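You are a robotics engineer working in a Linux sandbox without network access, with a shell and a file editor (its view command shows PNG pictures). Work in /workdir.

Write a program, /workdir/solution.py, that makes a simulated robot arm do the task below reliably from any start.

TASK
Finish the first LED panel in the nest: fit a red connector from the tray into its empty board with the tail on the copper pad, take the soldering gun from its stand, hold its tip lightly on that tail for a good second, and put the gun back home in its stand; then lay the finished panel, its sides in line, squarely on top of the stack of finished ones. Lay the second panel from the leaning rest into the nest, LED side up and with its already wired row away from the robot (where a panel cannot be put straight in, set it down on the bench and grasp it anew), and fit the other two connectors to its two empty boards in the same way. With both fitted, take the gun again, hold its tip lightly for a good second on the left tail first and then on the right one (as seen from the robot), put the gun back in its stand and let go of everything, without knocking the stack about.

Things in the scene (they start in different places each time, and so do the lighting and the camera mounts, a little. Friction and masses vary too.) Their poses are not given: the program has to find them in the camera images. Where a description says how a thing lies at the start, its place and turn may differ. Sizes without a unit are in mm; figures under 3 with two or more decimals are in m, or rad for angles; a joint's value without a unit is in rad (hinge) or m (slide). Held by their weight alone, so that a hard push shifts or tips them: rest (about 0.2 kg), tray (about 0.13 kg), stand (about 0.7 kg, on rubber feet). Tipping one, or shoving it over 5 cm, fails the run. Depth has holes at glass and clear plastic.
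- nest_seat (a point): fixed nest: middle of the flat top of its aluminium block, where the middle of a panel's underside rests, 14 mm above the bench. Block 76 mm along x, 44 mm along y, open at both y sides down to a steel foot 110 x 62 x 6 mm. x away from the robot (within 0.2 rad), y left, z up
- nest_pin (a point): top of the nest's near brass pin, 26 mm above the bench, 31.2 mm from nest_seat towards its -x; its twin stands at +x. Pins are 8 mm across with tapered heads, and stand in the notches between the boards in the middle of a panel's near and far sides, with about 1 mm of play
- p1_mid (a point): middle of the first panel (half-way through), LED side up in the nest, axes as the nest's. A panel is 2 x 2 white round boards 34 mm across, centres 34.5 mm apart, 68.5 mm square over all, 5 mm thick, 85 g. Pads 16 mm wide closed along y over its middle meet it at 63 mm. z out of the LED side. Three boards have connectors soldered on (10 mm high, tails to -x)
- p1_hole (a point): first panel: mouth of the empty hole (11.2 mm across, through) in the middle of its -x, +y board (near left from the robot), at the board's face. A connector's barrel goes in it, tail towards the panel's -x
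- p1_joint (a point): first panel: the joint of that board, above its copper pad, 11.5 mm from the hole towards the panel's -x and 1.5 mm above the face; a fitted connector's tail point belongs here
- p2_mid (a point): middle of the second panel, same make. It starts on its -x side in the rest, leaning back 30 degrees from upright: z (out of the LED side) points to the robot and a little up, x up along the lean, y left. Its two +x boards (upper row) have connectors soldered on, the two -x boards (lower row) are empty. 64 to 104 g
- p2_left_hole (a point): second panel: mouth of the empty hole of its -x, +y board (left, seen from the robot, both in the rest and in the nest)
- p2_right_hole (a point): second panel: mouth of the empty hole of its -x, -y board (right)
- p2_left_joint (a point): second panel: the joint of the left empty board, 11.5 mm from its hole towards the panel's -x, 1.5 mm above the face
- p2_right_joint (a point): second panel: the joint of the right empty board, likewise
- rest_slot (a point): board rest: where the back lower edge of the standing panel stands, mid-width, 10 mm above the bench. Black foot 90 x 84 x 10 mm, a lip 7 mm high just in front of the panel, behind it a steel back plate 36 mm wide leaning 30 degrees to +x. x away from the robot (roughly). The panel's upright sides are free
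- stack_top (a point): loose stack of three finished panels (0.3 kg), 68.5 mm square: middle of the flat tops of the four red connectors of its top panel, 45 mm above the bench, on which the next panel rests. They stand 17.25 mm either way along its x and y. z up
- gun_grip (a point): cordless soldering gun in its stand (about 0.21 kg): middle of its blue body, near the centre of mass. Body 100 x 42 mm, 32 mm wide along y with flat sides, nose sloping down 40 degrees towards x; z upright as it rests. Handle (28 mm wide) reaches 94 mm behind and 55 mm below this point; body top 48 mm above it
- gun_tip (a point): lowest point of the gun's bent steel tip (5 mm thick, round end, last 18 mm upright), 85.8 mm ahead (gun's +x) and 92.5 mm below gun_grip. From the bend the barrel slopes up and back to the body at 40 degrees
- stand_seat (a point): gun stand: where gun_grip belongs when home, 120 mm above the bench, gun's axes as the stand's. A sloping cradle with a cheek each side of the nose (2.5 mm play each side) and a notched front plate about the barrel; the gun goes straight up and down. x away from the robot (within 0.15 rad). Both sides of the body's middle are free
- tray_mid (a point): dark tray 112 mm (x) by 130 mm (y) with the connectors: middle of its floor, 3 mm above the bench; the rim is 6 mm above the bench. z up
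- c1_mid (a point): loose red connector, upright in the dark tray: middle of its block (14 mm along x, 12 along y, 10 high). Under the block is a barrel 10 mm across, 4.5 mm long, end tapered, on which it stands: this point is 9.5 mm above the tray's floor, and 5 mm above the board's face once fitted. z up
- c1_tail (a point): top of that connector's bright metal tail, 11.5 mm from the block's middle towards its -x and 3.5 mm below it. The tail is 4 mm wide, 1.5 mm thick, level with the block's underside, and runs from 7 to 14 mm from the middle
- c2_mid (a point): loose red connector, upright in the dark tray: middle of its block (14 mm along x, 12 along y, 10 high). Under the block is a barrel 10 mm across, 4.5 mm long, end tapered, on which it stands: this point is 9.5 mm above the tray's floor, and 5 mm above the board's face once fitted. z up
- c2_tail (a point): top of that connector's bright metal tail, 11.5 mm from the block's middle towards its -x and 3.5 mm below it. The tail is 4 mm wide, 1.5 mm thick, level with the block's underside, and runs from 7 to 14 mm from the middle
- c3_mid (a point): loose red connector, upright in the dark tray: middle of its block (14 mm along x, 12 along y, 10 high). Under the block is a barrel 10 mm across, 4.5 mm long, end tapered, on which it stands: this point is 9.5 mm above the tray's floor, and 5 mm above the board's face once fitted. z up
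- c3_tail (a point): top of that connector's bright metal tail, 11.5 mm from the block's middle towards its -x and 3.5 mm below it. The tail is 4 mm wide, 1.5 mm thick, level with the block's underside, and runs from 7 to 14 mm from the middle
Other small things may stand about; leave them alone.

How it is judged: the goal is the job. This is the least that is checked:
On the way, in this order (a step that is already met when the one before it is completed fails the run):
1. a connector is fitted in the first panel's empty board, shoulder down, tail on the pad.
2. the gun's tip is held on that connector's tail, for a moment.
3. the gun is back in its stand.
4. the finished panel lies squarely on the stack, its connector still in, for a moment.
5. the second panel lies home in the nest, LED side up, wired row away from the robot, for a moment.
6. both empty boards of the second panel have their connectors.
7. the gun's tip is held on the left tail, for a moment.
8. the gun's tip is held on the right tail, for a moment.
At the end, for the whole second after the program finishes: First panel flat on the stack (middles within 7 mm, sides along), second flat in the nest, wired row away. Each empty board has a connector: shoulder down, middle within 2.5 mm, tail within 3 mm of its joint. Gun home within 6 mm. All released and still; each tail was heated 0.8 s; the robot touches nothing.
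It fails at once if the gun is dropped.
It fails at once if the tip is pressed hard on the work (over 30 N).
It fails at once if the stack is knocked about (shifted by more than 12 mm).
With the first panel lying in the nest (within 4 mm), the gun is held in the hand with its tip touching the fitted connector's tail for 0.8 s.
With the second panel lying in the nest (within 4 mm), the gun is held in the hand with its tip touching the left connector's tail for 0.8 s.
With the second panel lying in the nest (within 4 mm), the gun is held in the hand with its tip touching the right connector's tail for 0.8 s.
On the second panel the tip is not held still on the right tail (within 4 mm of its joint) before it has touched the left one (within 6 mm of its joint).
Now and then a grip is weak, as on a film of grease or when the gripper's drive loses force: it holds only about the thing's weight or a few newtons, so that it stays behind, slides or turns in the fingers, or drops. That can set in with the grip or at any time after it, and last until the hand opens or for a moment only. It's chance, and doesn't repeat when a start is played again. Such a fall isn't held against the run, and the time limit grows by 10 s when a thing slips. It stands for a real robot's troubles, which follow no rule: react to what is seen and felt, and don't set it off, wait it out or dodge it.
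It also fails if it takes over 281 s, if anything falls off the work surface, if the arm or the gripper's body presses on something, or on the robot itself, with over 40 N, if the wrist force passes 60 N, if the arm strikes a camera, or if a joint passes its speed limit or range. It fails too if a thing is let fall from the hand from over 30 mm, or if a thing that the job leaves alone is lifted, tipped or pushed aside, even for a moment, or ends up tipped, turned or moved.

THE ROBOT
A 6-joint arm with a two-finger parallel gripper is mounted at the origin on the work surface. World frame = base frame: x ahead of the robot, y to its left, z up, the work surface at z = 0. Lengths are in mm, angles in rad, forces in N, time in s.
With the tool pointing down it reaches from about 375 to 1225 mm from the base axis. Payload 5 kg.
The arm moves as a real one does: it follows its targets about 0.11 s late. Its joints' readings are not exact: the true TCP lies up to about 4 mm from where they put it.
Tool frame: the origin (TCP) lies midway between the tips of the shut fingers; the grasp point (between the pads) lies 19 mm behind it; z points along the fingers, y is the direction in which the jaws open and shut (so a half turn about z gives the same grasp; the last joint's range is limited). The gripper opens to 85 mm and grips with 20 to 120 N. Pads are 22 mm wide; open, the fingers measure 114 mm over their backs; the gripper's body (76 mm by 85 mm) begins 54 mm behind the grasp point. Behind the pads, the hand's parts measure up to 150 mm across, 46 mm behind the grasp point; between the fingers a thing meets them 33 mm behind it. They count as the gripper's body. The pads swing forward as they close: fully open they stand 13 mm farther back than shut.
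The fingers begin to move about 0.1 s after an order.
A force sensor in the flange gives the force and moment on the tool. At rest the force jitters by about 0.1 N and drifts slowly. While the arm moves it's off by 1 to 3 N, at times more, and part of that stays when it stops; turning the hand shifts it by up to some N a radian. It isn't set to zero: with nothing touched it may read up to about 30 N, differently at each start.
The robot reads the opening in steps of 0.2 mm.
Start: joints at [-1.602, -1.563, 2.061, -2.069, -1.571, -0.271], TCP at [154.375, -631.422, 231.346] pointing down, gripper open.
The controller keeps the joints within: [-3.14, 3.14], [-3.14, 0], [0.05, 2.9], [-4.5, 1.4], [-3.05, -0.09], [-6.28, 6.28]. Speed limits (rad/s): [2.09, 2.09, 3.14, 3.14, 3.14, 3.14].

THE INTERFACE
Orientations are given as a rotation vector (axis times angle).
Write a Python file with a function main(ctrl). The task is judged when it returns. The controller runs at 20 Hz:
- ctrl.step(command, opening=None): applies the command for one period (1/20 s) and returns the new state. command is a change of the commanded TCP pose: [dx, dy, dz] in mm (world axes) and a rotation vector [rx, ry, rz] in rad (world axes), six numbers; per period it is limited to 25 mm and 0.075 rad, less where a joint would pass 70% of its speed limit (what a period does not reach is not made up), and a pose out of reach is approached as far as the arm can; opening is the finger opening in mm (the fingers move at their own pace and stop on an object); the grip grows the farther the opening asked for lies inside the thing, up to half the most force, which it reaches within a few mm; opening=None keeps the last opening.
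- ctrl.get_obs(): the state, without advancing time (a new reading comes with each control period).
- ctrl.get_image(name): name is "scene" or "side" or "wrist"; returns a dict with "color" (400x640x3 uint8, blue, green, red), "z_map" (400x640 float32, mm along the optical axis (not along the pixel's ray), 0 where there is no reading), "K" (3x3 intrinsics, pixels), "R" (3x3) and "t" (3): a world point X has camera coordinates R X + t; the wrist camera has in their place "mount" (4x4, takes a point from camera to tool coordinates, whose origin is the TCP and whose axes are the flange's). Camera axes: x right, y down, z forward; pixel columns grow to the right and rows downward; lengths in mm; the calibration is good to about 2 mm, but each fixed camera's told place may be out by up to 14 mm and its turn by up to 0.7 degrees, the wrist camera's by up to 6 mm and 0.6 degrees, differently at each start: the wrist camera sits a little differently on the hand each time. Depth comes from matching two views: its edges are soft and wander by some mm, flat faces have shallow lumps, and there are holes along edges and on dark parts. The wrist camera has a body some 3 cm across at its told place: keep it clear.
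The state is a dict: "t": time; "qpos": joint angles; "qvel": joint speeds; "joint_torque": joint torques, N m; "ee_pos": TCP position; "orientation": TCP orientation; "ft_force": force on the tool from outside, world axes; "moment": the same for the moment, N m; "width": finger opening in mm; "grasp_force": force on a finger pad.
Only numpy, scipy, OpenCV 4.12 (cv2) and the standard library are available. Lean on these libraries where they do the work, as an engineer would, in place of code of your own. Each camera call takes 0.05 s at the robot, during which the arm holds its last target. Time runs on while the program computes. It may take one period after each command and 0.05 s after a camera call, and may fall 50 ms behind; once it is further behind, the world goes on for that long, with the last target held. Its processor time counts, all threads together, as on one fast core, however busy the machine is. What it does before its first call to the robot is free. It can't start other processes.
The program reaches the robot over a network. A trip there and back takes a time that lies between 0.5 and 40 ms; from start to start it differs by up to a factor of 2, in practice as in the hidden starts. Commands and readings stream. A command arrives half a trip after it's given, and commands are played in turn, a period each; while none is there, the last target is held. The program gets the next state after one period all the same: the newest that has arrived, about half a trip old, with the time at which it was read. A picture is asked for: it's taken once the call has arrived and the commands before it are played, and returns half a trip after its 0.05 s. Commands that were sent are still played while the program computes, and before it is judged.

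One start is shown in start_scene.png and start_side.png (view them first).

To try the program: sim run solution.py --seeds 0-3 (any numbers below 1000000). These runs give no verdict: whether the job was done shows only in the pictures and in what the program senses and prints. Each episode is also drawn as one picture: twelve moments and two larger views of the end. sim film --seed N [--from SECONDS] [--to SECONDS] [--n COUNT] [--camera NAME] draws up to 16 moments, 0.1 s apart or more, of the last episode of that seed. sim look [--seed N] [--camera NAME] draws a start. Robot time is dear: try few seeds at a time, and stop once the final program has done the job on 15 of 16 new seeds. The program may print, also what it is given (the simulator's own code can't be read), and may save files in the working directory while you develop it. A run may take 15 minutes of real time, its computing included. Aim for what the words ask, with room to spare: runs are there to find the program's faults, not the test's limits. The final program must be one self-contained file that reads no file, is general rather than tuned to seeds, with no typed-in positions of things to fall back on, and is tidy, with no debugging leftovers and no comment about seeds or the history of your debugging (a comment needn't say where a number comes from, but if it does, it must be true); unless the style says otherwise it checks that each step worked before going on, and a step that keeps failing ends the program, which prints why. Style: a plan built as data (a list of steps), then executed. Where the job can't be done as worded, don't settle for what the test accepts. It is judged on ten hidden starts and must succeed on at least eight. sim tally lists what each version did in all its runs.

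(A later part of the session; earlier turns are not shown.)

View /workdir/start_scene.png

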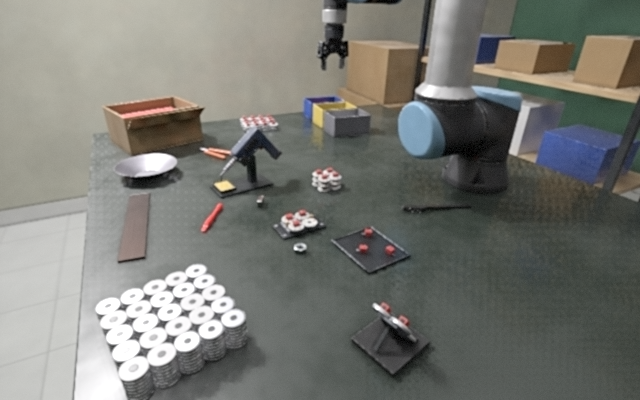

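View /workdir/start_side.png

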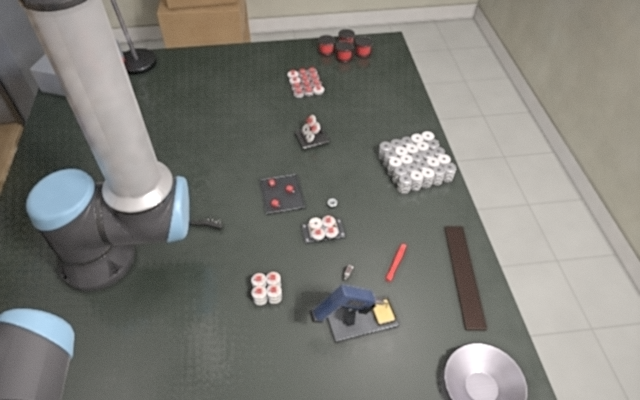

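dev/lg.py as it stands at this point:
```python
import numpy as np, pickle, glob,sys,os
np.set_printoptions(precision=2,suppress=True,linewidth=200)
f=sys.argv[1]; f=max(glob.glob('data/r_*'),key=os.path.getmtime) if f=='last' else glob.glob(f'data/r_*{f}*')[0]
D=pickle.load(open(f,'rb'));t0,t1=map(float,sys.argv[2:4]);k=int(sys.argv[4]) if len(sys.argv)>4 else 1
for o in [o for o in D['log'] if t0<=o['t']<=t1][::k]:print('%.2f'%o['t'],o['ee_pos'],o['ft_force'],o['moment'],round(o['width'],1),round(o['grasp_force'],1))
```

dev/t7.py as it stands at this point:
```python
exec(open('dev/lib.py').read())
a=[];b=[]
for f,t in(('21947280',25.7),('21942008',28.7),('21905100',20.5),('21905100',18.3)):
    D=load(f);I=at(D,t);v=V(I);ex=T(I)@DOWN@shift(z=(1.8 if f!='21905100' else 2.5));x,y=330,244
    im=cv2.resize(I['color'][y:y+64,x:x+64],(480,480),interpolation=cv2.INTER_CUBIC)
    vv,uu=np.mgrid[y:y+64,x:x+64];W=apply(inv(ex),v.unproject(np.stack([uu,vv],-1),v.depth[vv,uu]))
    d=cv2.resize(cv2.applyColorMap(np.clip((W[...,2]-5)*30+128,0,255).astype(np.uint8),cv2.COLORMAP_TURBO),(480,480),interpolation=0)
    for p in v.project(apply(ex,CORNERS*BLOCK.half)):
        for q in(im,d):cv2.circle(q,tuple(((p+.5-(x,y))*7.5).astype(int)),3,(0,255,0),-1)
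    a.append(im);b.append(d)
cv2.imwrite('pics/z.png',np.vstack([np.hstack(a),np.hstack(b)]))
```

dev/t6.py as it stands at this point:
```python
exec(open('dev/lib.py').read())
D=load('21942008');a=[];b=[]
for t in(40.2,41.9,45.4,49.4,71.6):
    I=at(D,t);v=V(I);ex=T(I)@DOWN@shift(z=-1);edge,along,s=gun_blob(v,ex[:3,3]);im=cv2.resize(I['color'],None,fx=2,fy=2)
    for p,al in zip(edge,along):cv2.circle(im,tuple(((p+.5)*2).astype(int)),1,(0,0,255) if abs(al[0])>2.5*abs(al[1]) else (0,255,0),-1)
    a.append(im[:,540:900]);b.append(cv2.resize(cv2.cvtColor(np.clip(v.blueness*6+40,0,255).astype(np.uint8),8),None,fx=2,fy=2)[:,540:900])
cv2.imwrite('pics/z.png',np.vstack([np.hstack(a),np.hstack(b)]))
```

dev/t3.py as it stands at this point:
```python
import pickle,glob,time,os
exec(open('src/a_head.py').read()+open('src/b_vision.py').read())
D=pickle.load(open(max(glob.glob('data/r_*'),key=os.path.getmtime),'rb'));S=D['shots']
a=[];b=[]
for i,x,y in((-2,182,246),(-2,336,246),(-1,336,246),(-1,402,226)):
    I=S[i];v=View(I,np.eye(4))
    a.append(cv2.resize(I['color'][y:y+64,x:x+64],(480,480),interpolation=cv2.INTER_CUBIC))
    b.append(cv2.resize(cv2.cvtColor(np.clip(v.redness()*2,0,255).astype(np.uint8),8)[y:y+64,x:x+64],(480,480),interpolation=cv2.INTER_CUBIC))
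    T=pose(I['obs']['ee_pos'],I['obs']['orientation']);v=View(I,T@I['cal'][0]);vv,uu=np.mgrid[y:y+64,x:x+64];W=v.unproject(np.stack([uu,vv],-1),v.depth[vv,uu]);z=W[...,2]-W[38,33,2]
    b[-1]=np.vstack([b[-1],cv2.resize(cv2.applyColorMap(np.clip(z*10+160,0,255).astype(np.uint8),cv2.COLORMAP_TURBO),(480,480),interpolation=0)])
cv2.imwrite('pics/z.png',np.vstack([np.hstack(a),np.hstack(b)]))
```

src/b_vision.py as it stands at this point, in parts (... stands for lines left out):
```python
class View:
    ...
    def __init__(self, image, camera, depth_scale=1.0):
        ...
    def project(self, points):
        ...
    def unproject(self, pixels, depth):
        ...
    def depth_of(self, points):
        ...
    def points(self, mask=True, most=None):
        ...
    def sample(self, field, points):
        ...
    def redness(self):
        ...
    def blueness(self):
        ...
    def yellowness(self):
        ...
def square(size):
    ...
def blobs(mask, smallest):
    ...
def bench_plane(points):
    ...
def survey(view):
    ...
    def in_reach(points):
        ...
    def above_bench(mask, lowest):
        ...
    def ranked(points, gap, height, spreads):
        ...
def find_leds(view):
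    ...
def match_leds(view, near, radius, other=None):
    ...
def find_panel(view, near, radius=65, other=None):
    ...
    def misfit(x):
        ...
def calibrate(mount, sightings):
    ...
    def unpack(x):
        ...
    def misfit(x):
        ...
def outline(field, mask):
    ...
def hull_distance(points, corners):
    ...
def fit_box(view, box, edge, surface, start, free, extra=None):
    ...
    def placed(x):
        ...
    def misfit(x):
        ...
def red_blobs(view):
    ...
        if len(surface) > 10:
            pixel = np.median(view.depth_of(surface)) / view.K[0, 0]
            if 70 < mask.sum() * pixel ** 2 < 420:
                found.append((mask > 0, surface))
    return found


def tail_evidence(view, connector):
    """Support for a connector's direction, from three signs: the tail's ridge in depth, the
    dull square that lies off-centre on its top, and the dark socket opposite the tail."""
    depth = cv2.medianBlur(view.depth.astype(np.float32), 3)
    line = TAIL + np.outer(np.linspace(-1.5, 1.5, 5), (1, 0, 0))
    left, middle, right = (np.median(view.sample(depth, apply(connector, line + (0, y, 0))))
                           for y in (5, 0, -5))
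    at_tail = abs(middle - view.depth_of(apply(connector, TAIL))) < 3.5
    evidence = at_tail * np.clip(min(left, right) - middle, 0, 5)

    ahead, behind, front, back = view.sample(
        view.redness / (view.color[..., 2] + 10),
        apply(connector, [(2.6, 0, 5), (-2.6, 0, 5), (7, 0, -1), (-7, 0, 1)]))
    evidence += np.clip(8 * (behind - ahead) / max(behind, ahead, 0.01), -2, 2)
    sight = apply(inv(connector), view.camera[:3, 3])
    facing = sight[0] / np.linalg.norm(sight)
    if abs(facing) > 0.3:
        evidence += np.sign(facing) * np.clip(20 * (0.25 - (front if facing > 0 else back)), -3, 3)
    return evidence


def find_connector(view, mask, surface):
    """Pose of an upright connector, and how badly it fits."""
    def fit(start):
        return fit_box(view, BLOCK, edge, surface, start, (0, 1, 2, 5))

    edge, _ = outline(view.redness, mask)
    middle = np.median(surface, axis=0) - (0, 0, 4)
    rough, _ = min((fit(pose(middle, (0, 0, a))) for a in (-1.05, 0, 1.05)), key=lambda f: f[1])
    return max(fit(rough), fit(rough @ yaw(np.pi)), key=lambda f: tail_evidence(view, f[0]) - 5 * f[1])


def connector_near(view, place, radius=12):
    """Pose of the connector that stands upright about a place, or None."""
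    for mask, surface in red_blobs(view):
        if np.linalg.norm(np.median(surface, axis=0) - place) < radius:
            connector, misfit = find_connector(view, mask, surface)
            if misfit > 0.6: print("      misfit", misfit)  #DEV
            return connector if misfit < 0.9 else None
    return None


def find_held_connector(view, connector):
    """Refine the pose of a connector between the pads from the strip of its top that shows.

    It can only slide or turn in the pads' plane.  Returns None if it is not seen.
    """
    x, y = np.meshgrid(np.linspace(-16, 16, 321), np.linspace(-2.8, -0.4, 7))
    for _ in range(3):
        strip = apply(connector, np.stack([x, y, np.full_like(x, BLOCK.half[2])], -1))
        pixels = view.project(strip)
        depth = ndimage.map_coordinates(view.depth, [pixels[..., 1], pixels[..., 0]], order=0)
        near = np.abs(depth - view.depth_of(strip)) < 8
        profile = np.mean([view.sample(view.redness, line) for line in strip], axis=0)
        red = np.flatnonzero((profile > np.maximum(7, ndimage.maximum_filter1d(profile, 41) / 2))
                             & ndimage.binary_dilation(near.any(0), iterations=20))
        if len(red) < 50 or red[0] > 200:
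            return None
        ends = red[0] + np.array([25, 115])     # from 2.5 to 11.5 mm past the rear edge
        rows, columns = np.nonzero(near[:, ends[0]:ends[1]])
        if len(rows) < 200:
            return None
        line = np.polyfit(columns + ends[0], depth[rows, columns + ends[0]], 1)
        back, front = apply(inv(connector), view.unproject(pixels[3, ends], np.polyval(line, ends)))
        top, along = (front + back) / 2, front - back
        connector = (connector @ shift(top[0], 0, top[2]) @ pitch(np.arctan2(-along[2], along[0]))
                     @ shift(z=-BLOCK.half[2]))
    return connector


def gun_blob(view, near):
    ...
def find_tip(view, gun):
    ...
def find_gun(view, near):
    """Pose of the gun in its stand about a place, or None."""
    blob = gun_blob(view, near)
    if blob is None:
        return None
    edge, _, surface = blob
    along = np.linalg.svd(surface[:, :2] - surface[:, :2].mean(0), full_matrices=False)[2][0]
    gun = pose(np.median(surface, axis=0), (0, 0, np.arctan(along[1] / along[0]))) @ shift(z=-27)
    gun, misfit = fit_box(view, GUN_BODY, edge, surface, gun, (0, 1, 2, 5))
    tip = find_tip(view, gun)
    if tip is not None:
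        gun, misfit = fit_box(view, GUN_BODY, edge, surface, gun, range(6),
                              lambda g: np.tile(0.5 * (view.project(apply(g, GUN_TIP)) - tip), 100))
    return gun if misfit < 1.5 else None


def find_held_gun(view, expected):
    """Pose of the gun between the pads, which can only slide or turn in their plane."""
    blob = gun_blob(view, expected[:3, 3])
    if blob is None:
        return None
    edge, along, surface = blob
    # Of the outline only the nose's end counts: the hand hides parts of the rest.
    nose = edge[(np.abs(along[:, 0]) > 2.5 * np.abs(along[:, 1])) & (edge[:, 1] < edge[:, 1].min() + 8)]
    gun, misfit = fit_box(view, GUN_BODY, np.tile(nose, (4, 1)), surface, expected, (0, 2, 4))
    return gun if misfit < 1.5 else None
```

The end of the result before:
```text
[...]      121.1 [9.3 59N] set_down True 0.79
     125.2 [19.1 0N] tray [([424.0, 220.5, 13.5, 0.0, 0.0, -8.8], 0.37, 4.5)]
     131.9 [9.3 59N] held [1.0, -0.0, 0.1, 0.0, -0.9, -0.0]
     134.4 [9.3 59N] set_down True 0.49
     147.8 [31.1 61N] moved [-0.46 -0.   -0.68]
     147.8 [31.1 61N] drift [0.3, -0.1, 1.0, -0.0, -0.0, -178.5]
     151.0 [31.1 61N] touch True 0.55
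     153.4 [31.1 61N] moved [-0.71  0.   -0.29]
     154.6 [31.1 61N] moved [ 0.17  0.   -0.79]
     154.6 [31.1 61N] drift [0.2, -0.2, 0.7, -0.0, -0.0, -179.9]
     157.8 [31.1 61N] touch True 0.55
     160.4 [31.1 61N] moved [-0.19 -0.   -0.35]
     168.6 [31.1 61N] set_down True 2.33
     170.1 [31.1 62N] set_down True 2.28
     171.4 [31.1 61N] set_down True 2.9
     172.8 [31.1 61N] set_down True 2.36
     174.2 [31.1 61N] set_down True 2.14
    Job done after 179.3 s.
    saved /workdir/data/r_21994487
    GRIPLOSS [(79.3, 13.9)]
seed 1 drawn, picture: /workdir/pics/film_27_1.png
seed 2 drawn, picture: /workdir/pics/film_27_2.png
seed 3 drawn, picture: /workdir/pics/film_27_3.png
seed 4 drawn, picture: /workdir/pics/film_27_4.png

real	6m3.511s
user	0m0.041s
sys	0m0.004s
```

```bash
cd /workdir; awk '/^seed 4: /,0' logs/b.txt | grep -E "gun|tip|mount" | cut -c1-130; python3 dev/lg.py 21994487 38.6 40.4 2; echo; python3 dev/lg.py 21994487 57.4 62.2 3;  awk '/^seed 2: /,/^seed 3/' logs/b.txt | grep -E "fitted|close|mount| panel \[" | cut -c1-130
cat > dev/t9.py <<'E'
exec(open('dev/lib.py').read())
a=[];b=[];D=load('21989972')
for t in(19.9,96.2,109.1):
    I=at(D,t);v=V(I);x,y=(v.project([460.4,168.2,13.3])-32).astype(int)
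    im=cv2.resize(I['color'][y:y+64,x:x+64],(480,480),interpolation=cv2.INTER_CUBIC)
    vv,uu=np.mgrid[y:y+64,x:x+64];W=v.unproject(np.stack([uu,vv],-1),v.depth[vv,uu])
    a.append(im);b.append(cv2.resize(cv2.applyColorMap(np.clip(W[...,2]*12,0,255).astype(np.uint8),cv2.COLORMAP_TURBO),(480,480),interpolation=0))
D=load('21994487');c=[cv2.resize(at(D,t)['color'][30:270,235:475],(480,480),interpolation=2) for t in(36,40.2,57.5)]
cv2.imwrite('pics/z.png',np.vstack([np.hstack(a),np.hstack(b),np.hstack(c)]))
E
python3 dev/t9.py
```

View /workdir/pics/z.png

```text
       0.0 [85.5 0N] == find the gun
       2.8 [85.5 0N] gun [598.8, -286.7, 117.9, -0.1, -0.3, -5.7]
      17.5 [85.5 0N] mount [78.5, -18.2, -146.7, -14.2, -13.9, 89.4] 1.0017 [16, 19, 16, 20, 19, 20, 20] [589.4, -31.9, 17.0, 0.0,
      33.1 [19.1 0N] == note the gun's home
      35.7 [55.9 0N] gun [600.4, -286.6, 120.4, -0.6, 0.6, -6.1]
      35.7 [55.9 0N] == take the gun
      36.3 [55.9 0N] gun [597.9, -286.6, 122.6, -0.6, -0.7, -5.6]
      40.3 [31.1 61N] held gun [0.3, -0.0, -0.5, 0.0, -0.3, -0.0]
      41.9 [31.1 61N] held gun [0.3, 0.0, -0.5, -0.0, -0.5, -0.0]
      41.9 [31.1 61N] tip [348.8   62.41] [86.83  0.77 93.32] [86.83 -0.   93.32]
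      45.3 [31.1 61N] held gun [-0.4, 0.0, 0.4, 0.0, 0.1, 0.0]
      50.7 [31.1 61N] held gun [-0.4, 0.0, 0.5, 0.0, 0.2, 0.0]
      50.7 [31.1 61N] == put the gun back
      54.5 [31.1 61N] held gun [0.0, -0.0, 0.0, -0.0, 0.2, -0.0]
      55.7 [31.1 61N] held gun [-0.0, -0.0, 0.0, 0.0, -0.0, -0.0]
      57.0 [31.1 61N] held gun [-0.0, 0.0, 0.0, -0.0, -0.1, 0.0]
    62.0 s: put the gun back, try 1: the hand met something on its way
      62.6 [31.1 62N] held gun [0.0, 0.0, 0.0, -0.0, 0.2, -0.0]
      63.3 [31.1 62N] held gun [-0.0, 0.0, 0.0, -0.0, -0.1, 0.0]
      64.0 [31.1 62N] held gun [-0.0, -0.0, 0.0, 0.0, -0.1, -0.0]
      71.9 [55.9 0N] gun [600.2, -287.3, 122.6, -0.7, -0.9, -5.9]
      71.9 [55.9 0N] == put the gun back
      72.2 [55.9 0N] gun [600.2, -287.5, 122.7, -0.8, -0.7, -5.8]
     136.2 [19.1 0N] == take the gun again
     138.8 [55.9 0N] gun [600.2, -287.3, 122.6, -0.7, -0.8, -5.9]
     142.8 [31.1 61N] held gun [0.2, 0.0, -0.5, 0.0, -0.3, -0.0]
     144.4 [31.1 61N] held gun [0.3, 0.0, -0.6, -0.0, -0.3, 0.0]
     144.4 [31.1 61N] tip [348.75  62.41] [86.85  0.77 93.75] [86.56  0.   93.66]
     147.8 [31.1 61N] held gun [-0.6, -0.0, 0.6, -0.0, -0.1, -0.0]
     153.4 [31.1 61N] held gun [-0.5, -0.0, 0.5, -0.0, 0.1, -0.0]
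     154.6 [31.1 61N] held gun [-0.4, 0.0, 0.3, 0.0, -0.3, 0.0]
     160.4 [31.1 61N] held gun [-0.3, 0.0, 0.2, -0.0, -0.1, 0.0]
     160.4 [31.1 61N] == put the gun back again
     164.1 [31.1 61N] held gun [-0.0, -0.0, 0.0, 0.0, -0.1, -0.0]
     165.2 [31.1 61N] held gun [0.0, 0.0, -0.0, 0.0, 0.1, -0.0]
     166.6 [31.1 61N] held gun [-0.0, 0.0, 0.1, 0.0, -0.0, -0.0]
     176.8 [55.9 0N] gun [602.6, -288.7, 120.4, -1.3, 0.6, -4.7]
38.62 [ 597.93 -286.55  123.59] [-11.25  -2.82  -4.34] [-0.03  0.28 -0.03] 32.9 0.0
38.72 [ 597.94 -286.61  123.71] [-13.18  -1.6   -1.22] [ 0.24  0.89 -0.07] 31.3 42.0
38.82 [ 597.94 -286.6   123.71] [-13.48  -1.7   -1.47] [ 0.22  0.86 -0.07] 31.3 42.0
38.92 [ 597.91 -286.58  123.82] [-11.92  -2.78  -5.26] [-0.12  0.4  -0.06] 31.3 41.9
39.02 [ 597.87 -286.51  124.32] [-11.29  -2.56  -6.51] [-0.06  0.28 -0.04] 31.1 60.9
39.12 [ 597.83 -286.48  124.42] [-11.12  -2.35  -6.05] [-0.05  0.29 -0.04] 31.1 60.9
39.22 [ 597.82 -286.47  124.43] [-11.26  -2.45  -6.29] [-0.05  0.29 -0.04] 31.1 60.9
39.32 [ 597.81 -286.47  124.43] [-11.11  -2.3   -6.33] [-0.05  0.28 -0.03] 31.1 60.9
39.42 [ 597.75 -286.42  124.76] [-11.3   -2.31  -6.18] [-0.04  0.29 -0.04] 31.1 60.9
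39.52 [ 597.76 -286.43  126.7 ] [-11.49  -2.23  -6.93] [-0.04  0.3  -0.04] 31.1 60.9
39.62 [ 597.8  -286.46  129.57] [-10.54  -1.62  -6.59] [-0.03  0.28 -0.04] 31.1 60.9
39.72 [ 597.85 -286.5   132.22] [-10.75  -2.38  -6.19] [-0.05  0.27 -0.04] 31.1 60.9
39.82 [ 597.88 -286.52  133.3 ] [-11.58  -2.03  -6.37] [-0.04  0.29 -0.05] 31.1 60.9
39.92 [ 597.83 -286.48  133.43] [-11.56  -2.07  -6.58] [-0.04  0.29 -0.04] 31.1 60.9
40.02 [ 597.82 -286.47  133.43] [-11.79  -2.08  -6.45] [-0.04  0.29 -0.05] 31.1 60.9
40.12 [ 597.81 -286.47  133.43] [-11.7   -2.06  -6.74] [-0.05  0.3  -0.04] 31.1 60.9
40.22 [ 597.82 -286.47  133.42] [-11.7   -2.13  -6.43] [-0.04  0.29 -0.05] 31.1 60.9
40.40 [ 597.82 -286.47  133.42] [-11.48  -1.9   -6.9 ] [-0.04  0.29 -0.05] 31.1 60.9

57.40 [ 600.1  -286.55  149.02] [-11.33  -2.39  -6.61] [-0.05  0.27 -0.04] 31.1 61.0
57.55 [ 600.   -286.47  137.73] [-11.46  -2.23  -6.38] [-0.06  0.26 -0.03] 31.1 61.0
57.70 [ 599.87 -286.36  130.3 ] [-11.62  -1.82  -5.75] [-0.04  0.29 -0.06] 31.1 61.0
57.85 [ 599.95 -286.42  126.52] [-10.77  -2.41  -6.17] [-0.06  0.27 -0.04] 31.1 61.0
58.00 [ 599.88 -286.48  125.79] [-16.38  -0.49   0.34] [ 0.42  1.72 -0.06] 31.1 61.7
58.15 [ 599.89 -286.48  125.79] [-16.37  -0.59   0.16] [ 0.43  1.71 -0.06] 31.1 61.8
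58.30 [ 599.89 -286.48  125.79] [-16.25  -0.54   0.1 ] [ 0.41  1.7  -0.06] 31.1 61.8
58.45 [ 599.89 -286.48  125.79] [-16.52  -0.6    0.23] [ 0.42  1.69 -0.06] 31.1 61.8
58.60 [ 599.89 -286.48  125.79] [-16.45  -0.65   0.21] [ 0.41  1.7  -0.06] 31.1 61.8
58.75 [ 599.9  -286.59  125.46] [-18.18  -0.79   3.44] [ 0.24  2.27 -0.11] 31.1 62.0
58.90 [ 600.11 -286.51  125.73] [-15.31  -1.43  -1.58] [-0.    1.35 -0.1 ] 31.1 61.3
59.05 [ 600.59 -286.54  125.76] [-17.08  -1.57  -0.38] [ 0.04  1.86 -0.09] 31.1 61.7
59.20 [ 600.63 -286.55  125.76] [-17.18  -1.46  -0.56] [ 0.03  1.87 -0.08] 31.1 61.7
59.35 [ 600.63 -286.54  125.76] [-17.12  -1.41  -0.35] [ 0.04  1.87 -0.08] 31.1 61.7
59.50 [ 600.63 -286.55  125.76] [-17.13  -1.35  -0.57] [ 0.04  1.87 -0.09] 31.1 61.7
59.65 [ 600.63 -286.54  125.76] [-17.16  -1.39  -0.46] [ 0.04  1.87 -0.08] 31.1 61.7
59.80 [ 600.64 -286.58  125.64] [-19.1   -0.32   4.16] [ 0.42  2.36 -0.06] 31.1 62.1
59.95 [ 600.51 -286.58  125.85] [-10.98  -2.24  -5.73] [-0.05  0.19 -0.05] 31.1 60.9
60.10 [ 599.29 -286.45  125.66] [-11.28  -2.    -6.06] [-0.05  0.27 -0.05] 31.1 60.8
60.25 [ 599.2  -286.45  125.67] [-11.2   -1.88  -5.73] [-0.05  0.27 -0.05] 31.1 60.8
60.40 [ 599.2  -286.45  125.66] [-11.2   -2.03  -5.82] [-0.04  0.26 -0.04] 31.1 60.8
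60.55 [ 599.19 -286.46  125.66] [-11.34  -1.98  -5.7 ] [-0.04  0.27 -0.05] 31.1 60.8
60.70 [ 599.2  -286.45  125.66] [-11.32  -1.86  -5.72] [-0.05  0.28 -0.04] 31.1 60.8
60.85 [ 599.21 -286.47  125.47] [-11.23  -2.03  -5.77] [-0.05  0.27 -0.05] 31.1 60.8
61.00 [ 599.2  -286.46  124.64] [-11.53  -2.49  -6.33] [-0.07  0.27 -0.04] 31.1 60.8
61.15 [ 599.16 -286.5   123.92] [-16.59  -0.88   0.95] [ 0.33  1.66 -0.07] 31.1 61.5
61.30 [ 599.15 -286.52  124.02] [-13.38  -1.97  -4.45] [-0.05  0.85 -0.07] 31.1 61.3
61.45 [ 599.57 -286.    124.76] [-11.65  -2.35  -6.17] [-0.04  0.28 -0.04] 31.1 60.9
61.60 [ 599.28 -286.38  124.11] [-14.51  -2.54  -1.61] [ 0.09  1.24 -0.06] 31.1 61.4
61.75 [ 599.15 -286.5   123.94] [-15.58  -0.86   0.12] [ 0.4   1.45 -0.05] 31.1 61.5
61.90 [ 599.16 -286.5   123.94] [-15.37  -1.03  -0.02] [ 0.39  1.44 -0.04] 31.1 61.5
62.05 [ 599.15 -286.5   123.94] [-15.42  -1.09  -0.32] [ 0.4   1.45 -0.05] 31.1 61.5
62.20 [ 599.15 -286.5   123.94] [-15.45  -0.84  -0.21] [ 0.39  1.44 -0.05] 31.1 61.5
      17.8 [85.5 0N] mount [84.0, -18.7, -142.3, -14.0, -14.3, 88.8] 1.0029 [20, 19, 20, 20, 19, 20, 20] [548.0, -54.4, 16.9, 0.0,
      17.9 [85.5 0N] panel [548.0, -54.4, 16.9, -0.2, -0.3, -9.4]
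      17.9 [85.5 0N]   fitted (-17.25, -17.25) [0.1, 0.0, 0.2, 0.0, 0.0, 1.1]
      21.7 [24.0 0N] close [-0.2, -0.1, -0.6, 0.0, 0.0, 0.6]
      30.3 [19.1 0N] panel [548.0, -54.5, 16.9, -0.2, -0.3, -9.5]
      30.3 [19.1 0N]   fitted (-17.25, 17.25) [-0.1, -0.1, 0.2, 0.0, 0.0, -1.2]
      30.3 [19.1 0N]   fitted (-17.25, -17.25) [0.1, 0.1, 0.1, 0.0, 0.0, 0.7]
      63.3 [55.9 0N] panel [548.0, -54.4, 16.9, -0.2, -0.2, -9.5]
      63.3 [55.9 0N]   fitted (-17.25, 17.25) [-0.0, 0.1, 0.2, 0.0, 0.0, -0.7]
      63.3 [55.9 0N]   fitted (-17.25, -17.25) [0.2, 0.1, 0.3, 0.0, 0.0, 0.2]
      75.5 [75.9 0N] panel [491.2, -206.0, 48.0, -0.2, -0.2, -22.8]
      75.5 [75.9 0N]   fitted (-17.25, 17.25) [-0.3, 0.3, 0.3, 0.0, 0.0, 0.4]
      75.5 [75.9 0N]   fitted (-17.25, -17.25) [0.0, 0.2, 0.2, 0.0, 0.0, 0.3]
      79.1 [75.9 0N] panel [628.6, 282.9, 41.3, -7.2, -57.9, -12.7]
      94.1 [75.9 0N] panel [548.5, -54.7, 16.9, -0.2, -0.3, -9.7]
      94.2 [75.9 0N] panel [548.5, -54.7, 16.9, -0.2, -0.2, -9.6]
      98.2 [24.0 0N] close [-0.1, 0.3, -0.4, 0.0, 0.0, -0.2]
     107.0 [19.1 0N] panel [548.5, -54.7, 16.9, -0.2, -0.2, -9.7]
     107.0 [19.1 0N]   fitted (-17.25, 17.25) [-0.1, 0.1, 0.1, 0.0, 0.0, -0.8]
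     107.1 [19.1 0N] panel [548.5, -54.7, 16.9, -0.1, -0.2, -9.7]
     107.1 [19.1 0N]   fitted (-17.25, 17.25) [-0.1, 0.1, 0.2, 0.0, 0.0, -0.3]
     110.7 [24.0 0N] close [0.3, 0.2, -0.4, 0.0, 0.0, -2.0]
     119.8 [19.1 0N] panel [548.5, -54.7, 16.9, -0.2, -0.3, -9.7]
     119.8 [19.1 0N]   fitted (-17.25, 17.25) [-0.0, -0.0, 0.3, 0.0, 0.0, -1.6]
     119.8 [19.1 0N]   fitted (-17.25, -17.25) [-0.2, -0.1, 0.4, 0.0, 0.0, 0.9]
     158.1 [55.9 0N] panel [548.5, -54.6, 16.9, -0.2, -0.2, -9.7]
     158.1 [55.9 0N]   fitted (-17.25, 17.25) [-0.0, 0.0, 0.4, 0.0, 0.0, -1.2]
     158.1 [55.9 0N]   fitted (-17.25, -17.25) [-0.2, -0.0, 0.5, 0.0, 0.0, 0.1]
```

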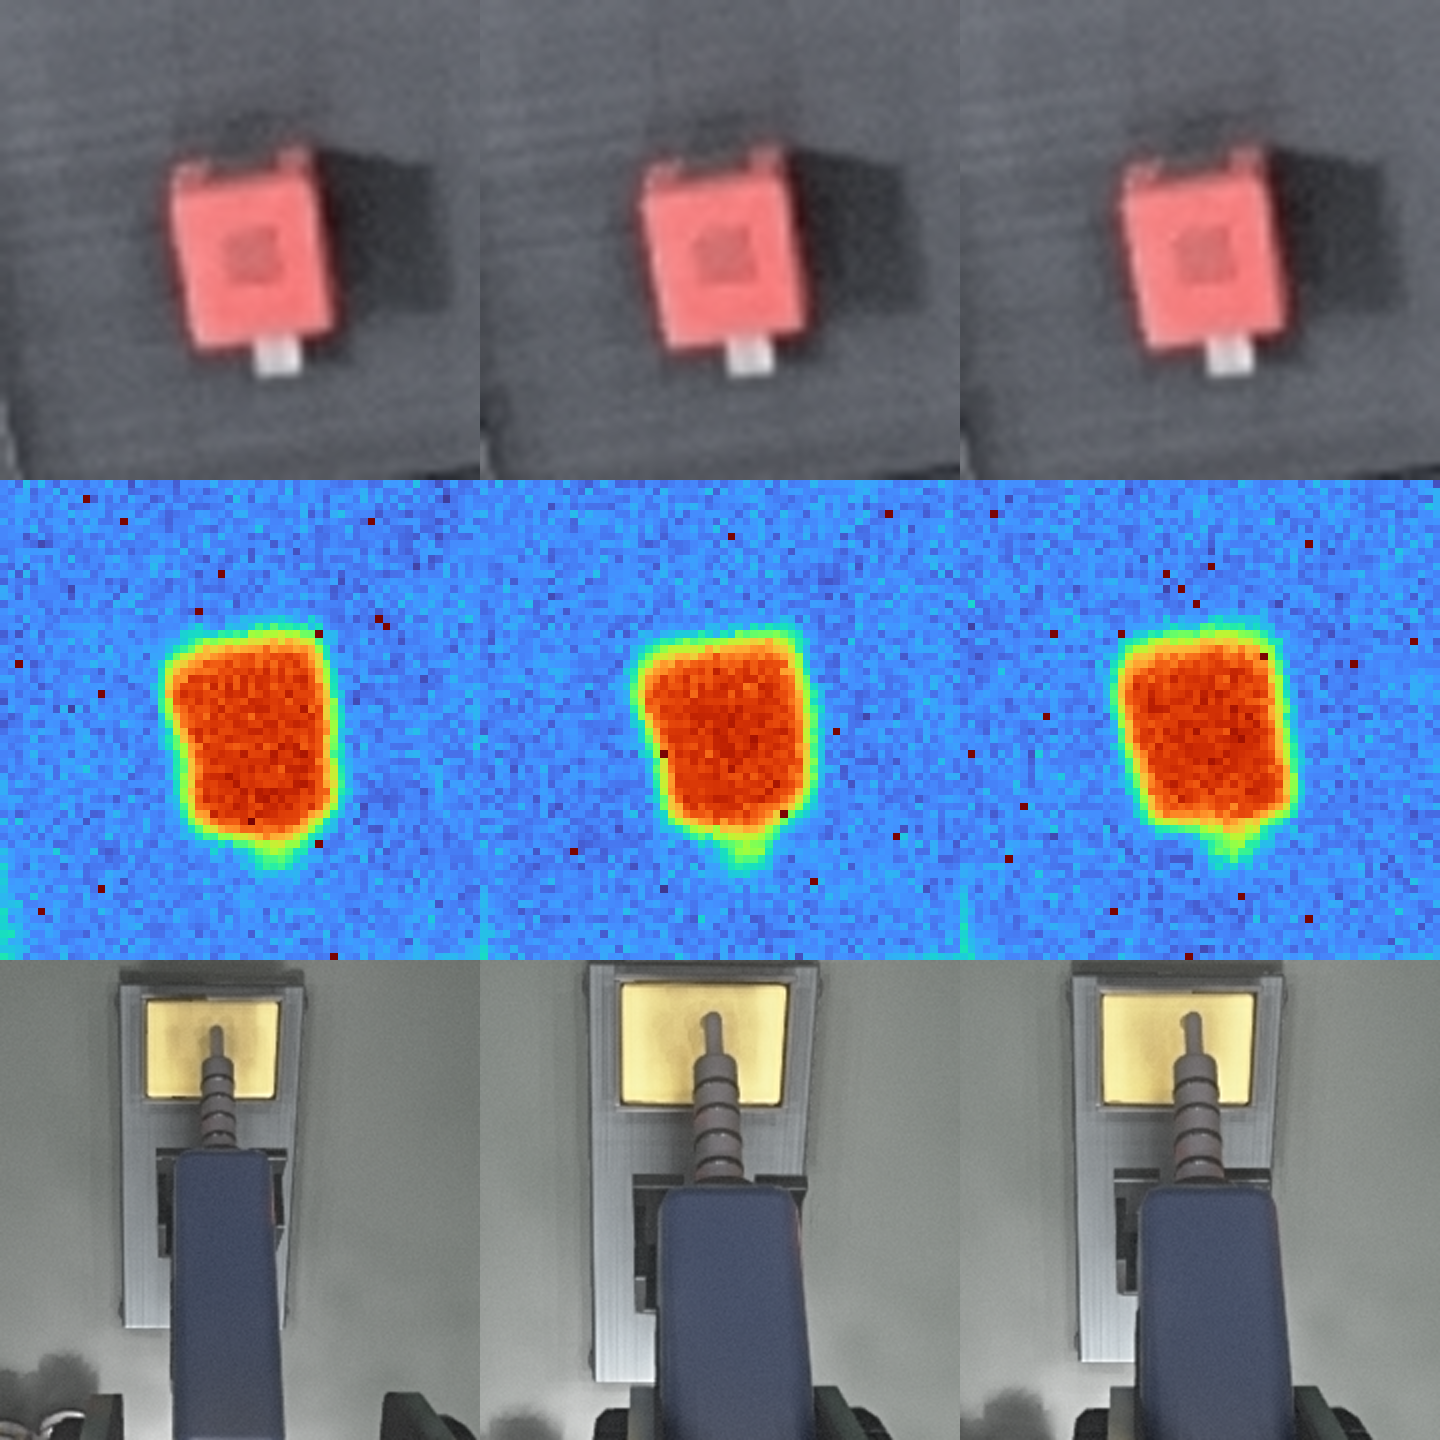

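```bash
cd /workdir; python3 - <<'E'
s=open('src/b_vision.py').read()
a=s.index("def tail_evidence");b=s.index("def find_held_connector")
s=s[:a]+'''def tail_evidence(view, connector):
    """Support for a connector's direction, from three signs: the tail's ridge in depth, the
    dull square that lies off-centre on its top, and the dark socket opposite the tail."""
    sight = apply(inv(connector), view.camera[:3, 3])
    facing = sight[0] / np.linalg.norm(sight)

    depth = cv2.medianBlur(view.depth.astype(np.float32), 3)
    line = TAIL + np.outer(np.linspace(-1.5, 1.0, 5), (1, 0, 0))
    left, middle, right = (np.median(view.sample(depth, apply(connector, line + (0, y, 0))))
                           for y in (5, 0, -5))
    at_tail = abs(middle - view.depth_of(apply(connector, TAIL))) < 3.5
    in_sight = np.interp(facing, (0.05, 0.25), (1, 0.2))
    ridge = in_sight * (at_tail * np.clip(min(left, right) - middle, 0, 4) - 2)

    ahead, behind, front, back = view.sample(
        view.redness / (view.color[..., 2] + 10),
        apply(connector, [(2.6, 0, 5), (-2.6, 0, 5), (7, 0, -2), (-7, 0, 1)]))
    mark = np.clip(8 * (behind - ahead) / max(behind, ahead, 0.01), -2, 2)
    dull_face = np.clip(0.5 - (front if facing > 0 else back) / max(behind, ahead, 0.01), -0.3, 0.3)
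    socket = dull_face * np.interp(facing, (-0.35, -0.15, 0.15, 0.35), (-8, 0, 0, 8))
    global DBG; DBG = np.array([facing, ridge, mark, socket])  #DEV
    return ridge + mark + socket


def find_connector(view, mask, surface, expected=None):
    """Pose of an upright connector, and how badly it fits.

    If a pose is `expected`, it takes clear evidence to turn the tail the other way.
    """
    def fit(start):
        return fit_box(view, BLOCK, edge, surface, start, (0, 1, 2, 5))

    def merit(result):
        connector, misfit = result
        prior = 0 if expected is None else connector[:3, 0] @ expected[:3, 0]
        return tail_evidence(view, connector) - 5 * misfit + prior

    edge, _ = outline(view.redness, mask)
    middle = np.median(surface, axis=0) - (0, 0, 4)
    rough, _ = min((fit(pose(middle, (0, 0, a))) for a in (-1.05, 0, 1.05)), key=lambda f: f[1])
    return max(fit(rough), fit(rough @ yaw(np.pi)), key=merit)


def connector_near(view, expected):
    """Pose of the connector that stands upright about an expected pose, or None."""
    for mask, surface in red_blobs(view):
        if np.linalg.norm(np.median(surface, axis=0) - expected[:3, 3]) < 12:
            connector, misfit = find_connector(view, mask, surface, expected)
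            if misfit > 0.6: print("      misfit", misfit)  #DEV
            return connector if misfit < 0.9 else None
    return None


'''+s[b:]
s=s.replace('most=400)','most=3000)')
a=s.index("    gun, misfit = fit_box(view, GUN_BODY, edge, surface, gun, (0, 1, 2, 5))");b=s.index("def find_held_gun")
s=s[:a]+'''    gun, _ = fit_box(view, GUN_BODY, edge, surface[::8], gun, (0, 1, 2, 5))

    # Again without the rear end, where the handle joins, and with the tip if that shows.
    body = gun @ GUN_BODY.frame
    rear, nose = view.project(apply(body, [(-38, 0, 21), (50, 0, 21)]))
    edge = edge[(edge - rear) @ (nose - rear) > 0]
    surface = surface[apply(inv(body), surface)[:, 0] > -40][::4]
    gun, misfit = fit_box(view, GUN_BODY, edge, surface, gun, (0, 1, 2, 4, 5))
    tip = find_tip(view, gun)
    if tip is not None:
        gun, misfit = fit_box(view, GUN_BODY, edge, surface, gun, range(6),
                              lambda g: np.tile(0.5 * (view.project(apply(g, GUN_TIP)) - tip), 100))
    return gun if misfit < 1.5 else None


'''+s[b:]
open('src/b_vision.py','w').write(s)
E
cat > dev/t10.py <<'E'
exec(open('dev/lib.py').read())
import re,sys
txt=''.join(open(f).read() for f in sys.argv[1:])
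for blk in re.split(r'(?m)^(?=seed \d+: )',txt)[1:]:
    D=load(re.search(r'r_(\d+)',blk)[1]);print(blk[:8]);ts=lambda p:[float(x) for x in re.findall(r'(?m)^ +([\d.]+) \[[^\]]*\] '+p,blk)]
    for t in ts(r'gun \[')[1:]:
        I=at(D,t);t0=time.time();print('  gun',P(find_gun(V(I),T(I)[:3,3]-[0,0,80])),round(time.time()-t0,2))
    print('  tips',[tuple(apply(inv(T(I))@find_held_gun(V(I),T(I)@DOWN),GUN_TIP)[::2].round(1).tolist()) for I in(at(D,t) for t in ts('(?:moved|tip)'))])
    for t in ts('tray')[:2]+ts('close')[:1]+ts(r'panel \[')[1:2]:
        v=V(at(D,t))
        for b in red_blobs(v):
            c,e=find_connector(v,*b)
            if e<.7 and np.linalg.norm(c[:2,3]-v.camera[:2,3])<100:e1=tail_evidence(v,c);d=DBG;e2=tail_evidence(v,c@yaw(np.pi));print('   ',t,P(c)[[0,1,2,5]],round(e1-e2,1),d,DBG)
E
python3 dev/t10.py logs/b.txt
sed -i "s/^for f,t in.*/for f,t in(('21989972',25.9),('21989972',102.5),('21994487',131.9),('21989869',27.8)):/" dev/t7.py; python3 dev/t7.py
```

View /workdir/pics/z.png

```text
seed 1: 
  gun [ 602.8  -322.9   122.64   -0.2    -0.88    7.53] 0.1
  gun [ 602.68 -323.17  122.73   -0.41   -1.      8.03] 0.05
  gun [ 602.74 -322.5   122.71   -0.34   -0.86    7.84] 0.05
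  gun [ 602.77 -322.49  122.6    -0.28   -0.9     7.87] 0.08
  gun [ 602.74 -322.56  122.64   -0.39   -0.84    7.96] 0.07
  tips [(86.9, 93.8), (86.4, 93.4), (86.4, 93.3), (86.5, 93.5), (86.2, 93.1), (86.2, 93.1), (86.3, 93.4), (86.1, 93.2)]
    19.4 [519.94 211.75  13.73 142.84] 6.8 [-0.03  2.    1.39 -0.  ] [ 0.03 -2.   -1.39 -0.  ]
    19.4 [ 462.85  182.41   13.7  -164.9 ] 6.3 [-0.3   2.    0.26  1.86] [ 0.3  -0.4  -0.26 -1.54]
    19.4 [466.07 250.28  13.3  -94.24] 4.6 [ 0.14  1.31  0.64 -0.  ] [-0.14 -2.   -0.64 -0.  ]
    100.2 [519.93 211.81  13.64 142.79] 6.6 [-0.03  2.    1.3  -0.  ] [ 0.03 -2.   -1.3  -0.  ]
    100.2 [465.95 250.26  13.61 -93.59] 4.1 [ 0.14  1.28  0.41 -0.  ] [-0.14 -2.   -0.41 -0.  ]
    23.1 [ 462.56  182.35   13.44 -165.52] 5.7 [ 0.44 -0.4   0.59  2.4 ] [-0.44 -2.   -0.59 -0.53]
    33.1 [591.02 -23.84  24.86   9.71] 5.0 [ 0.11 -0.37  1.91 -0.  ] [-0.11 -1.54 -1.91 -0.  ]
    33.1 [585.18  10.38  24.86   9.31] 3.4 [ 0.11 -0.23  0.79  0.  ] [-0.11 -2.   -0.79 -0.  ]
    33.1 [550.72   4.05  24.88   9.88] 5.0 [ 0.3  -0.22  0.64  1.67] [-0.3  -2.   -0.64 -0.23]
    33.1 [557.3  -29.87  24.98  10.54] 6.2 [ 0.3  -0.15  0.98  1.75] [-0.3  -2.   -0.98 -0.62]
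seed 2: 
  gun [ 577.62 -316.83  121.27   -1.25   -0.35    5.45] 0.06
  gun [ 577.65 -316.73  121.32   -1.43   -0.33    5.47] 0.06
  gun [ 577.35 -316.45  121.5    -1.23   -0.44    5.16] 0.06
  gun [ 577.45 -316.33  121.47   -1.33   -0.34    5.29] 0.06
  gun [ 577.33 -316.36  121.56   -1.23   -0.49    5.13] 0.06
  tips [(85.7, 92.6), (84.8, 91.7), (84.7, 91.7), (85.9, 92.4), (85.0, 91.6), (84.7, 91.6), (85.4, 92.1), (85.4, 92.1)]
    19.9 [521.33 143.21  13.72 -24.87] 5.0 [ 0.05  2.    0.51 -0.  ] [-0.05 -2.   -0.51 -0.  ]
    19.9 [473.65 101.84  13.76 -13.43] 1.5 [ 0.21  0.68 -0.35  0.09] [-0.21 -2.    0.35  0.61]
    19.9 [460.5  168.2   13.37  10.41] 1.7 [ 0.32 -0.4   0.07  1.3 ] [-0.32 -2.   -0.07  1.31]
    96.2 [521.35 143.26  13.66 -24.32] 5.1 [ 0.05  2.    0.56 -0.  ] [-0.05 -2.   -0.56 -0.  ]
    96.2 [460.47 168.23  13.31  10.07] 2.8 [0.32 0.4  0.12 1.29] [-0.32 -2.   -0.12  1.17]
    21.7 [521.3  143.57  13.11 -24.25] 5.6 [0.3  0.4  0.96 1.79] [-0.3  -2.   -0.96  0.5 ]
    21.7 [473.47 101.81  13.12 -12.87] 5.9 [ 0.45 -0.4   0.42  2.4 ] [-0.45 -2.   -0.42 -1.03]
    30.3 [562.39 -74.28  24.95 -10.03] 2.8 [ 0.1  -0.25  0.91 -0.  ] [-0.1  -1.19 -0.91 -0.  ]
    30.3 [568.16 -40.08  24.71  -9.51] 2.6 [ 0.11 -0.24  0.72  0.  ] [-0.11 -1.44 -0.72 -0.  ]
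    30.3 [533.75 -34.71  24.65 -10.7 ] 4.9 [ 0.3  -0.01  0.46  1.78] [-0.3  -1.91 -0.46 -0.32]
    30.3 [528.31 -68.62  24.51  -8.82] 4.6 [ 0.3  -0.09  0.28  1.75] [-0.3  -1.8  -0.28 -0.58]
seed 3: 
  gun [ 588.32 -240.68  121.8    -1.38   -0.43   -2.56] 0.06
  gun [ 588.33 -240.62  121.77   -0.96   -0.48   -2.76] 0.07
  gun [ 588.36 -240.48  121.72   -1.4    -0.56   -2.41] 0.06
  gun [ 588.39 -240.42  121.68   -1.27   -0.5    -2.62] 0.06
  gun [ 588.24 -240.64  121.84   -1.15   -0.55   -2.64] 0.06
  tips [(85.5, 92.6), (84.9, 91.9), (85.0, 92.1), (86.2, 93.0), (85.6, 92.4), (86.0, 92.6), (86.1, 92.7), (86.1, 92.7)]
    19.9 [ 451.82  189.59   13.52 -107.59] 4.8 [-0.05  1.96  0.44 -0.  ] [ 0.05 -1.96 -0.44  0.  ]
    19.9 [395.62 161.73  13.81 109.81] 4.3 [ 0.04  2.    0.13 -0.  ] [-0.04 -2.   -0.13 -0.  ]
    19.9 [397.5  229.98  13.52  42.22] 4.2 [ 0.13  1.39  0.4  -0.  ] [-0.13 -2.   -0.4  -0.  ]
    99.1 [395.59 161.8   13.75 109.78] 4.3 [ 0.04  2.    0.13 -0.  ] [-0.04 -2.   -0.13 -0.  ]
    99.1 [397.53 230.13  13.27  43.52] 3.2 [ 0.12  0.79  0.23 -0.  ] [-0.12 -2.   -0.23 -0.  ]
    22.8 [395.32 161.63  13.08 111.12] 10.5 [-0.38  2.    1.89  2.4 ] [ 0.38 -0.4  -1.89 -1.88]
    22.8 [ 451.56  189.45   13.29 -106.59] 3.4 [ 0.43 -0.4   0.36  2.4 ] [-0.43 -2.   -0.36  1.29]
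    32.7 [581.55 -21.73  24.99   2.03] 4.8 [ 0.11  0.38  1.22 -0.  ] [-0.11 -2.   -1.22 -0.  ]
    32.7 [580.75  12.84  24.77  -1.39] 2.6 [ 0.11 -0.09  0.54 -0.  ] [-0.11 -1.65 -0.54 -0.  ]
    32.7 [545.93  11.54  24.85   1.77] 5.7 [ 0.3  -0.22  1.05  1.78] [-0.3  -2.   -1.05 -0.05]
    32.7 [547.28 -22.84  24.76   1.6 ] 4.3 [ 0.3  -0.    0.21  1.75] [-0.3  -1.93 -0.21 -0.21]
seed 4: 
  gun [ 598.04 -285.88  122.68   -0.6    -0.76   -6.24] 0.11
  gun [ 598.05 -285.64  122.62   -0.52   -0.83   -6.28] 0.1
  gun [ 600.2  -287.35  122.67   -0.71   -0.79   -5.83] 0.09
  gun [ 600.31 -286.68  122.59   -0.73   -0.73   -6.3 ] 0.09
  gun [ 600.17 -287.7   122.58   -0.75   -0.8    -5.68] 0.11
  gun [ 600.34 -286.81  122.55   -0.73   -0.75   -6.27] 0.1
  tips [(86.8, 93.3), (86.3, 93.0), (86.2, 93.1), (86.7, 93.5), (86.1, 93.0), (86.1, 93.1), (86.6, 93.0), (86.4, 93.3)]
    19.7 [480.38 191.1   13.6  -98.51] 5.9 [-0.02  1.81  1.06 -0.  ] [ 0.02 -2.   -1.06 -0.  ]
    19.7 [433.36 149.65  13.73 156.59] 4.3 [-0.11  1.95  0.42 -0.  ] [ 0.11 -1.5  -0.42 -0.  ]
    19.7 [424.07 220.45  13.55  -9.14] 1.0 [ 0.26  0.4  -0.07  0.07] [-0.26 -2.    0.07  1.29]
    111.1 [480.41 191.17  13.68 -98.29] 5.9 [-0.02  1.69  1.12 -0.  ] [ 0.02 -2.   -1.12 -0.  ]
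    111.1 [424.1  220.47  13.64  -8.96] 0.8 [ 0.26  0.4  -0.27  0.19] [-0.26 -2.    0.27  1.29]
    23.3 [423.42 220.27  13.18  -9.59] 6.9 [-0.31  2.    0.7   1.88] [ 0.31 -0.4  -0.7  -1.26]
    23.3 [433.01 150.08  13.69 158.06] 5.7 [0.42 0.4  0.57 2.4 ] [-0.42 -2.   -0.57  0.24]
    33.1 [603.73 -51.81  25.11  -9.54] 5.0 [ 0.11 -0.04  1.5   0.  ] [-0.11 -2.   -1.5  -0.  ]
    33.1 [609.72 -17.56  24.91  -9.8 ] 4.1 [ 0.11 -0.1   1.23  0.  ] [-0.11 -1.74 -1.23 -0.  ]
    33.1 [575.27 -11.89  24.74  -9.57] 2.0 [ 0.29 -0.34 -0.43  1.72] [-0.29 -1.27  0.43 -0.26]
    33.1 [569.84 -45.97  24.91  -7.71] 2.6 [ 0.29  0.1  -0.6   1.74] [-0.29 -1.37  0.6  -0.65]
```

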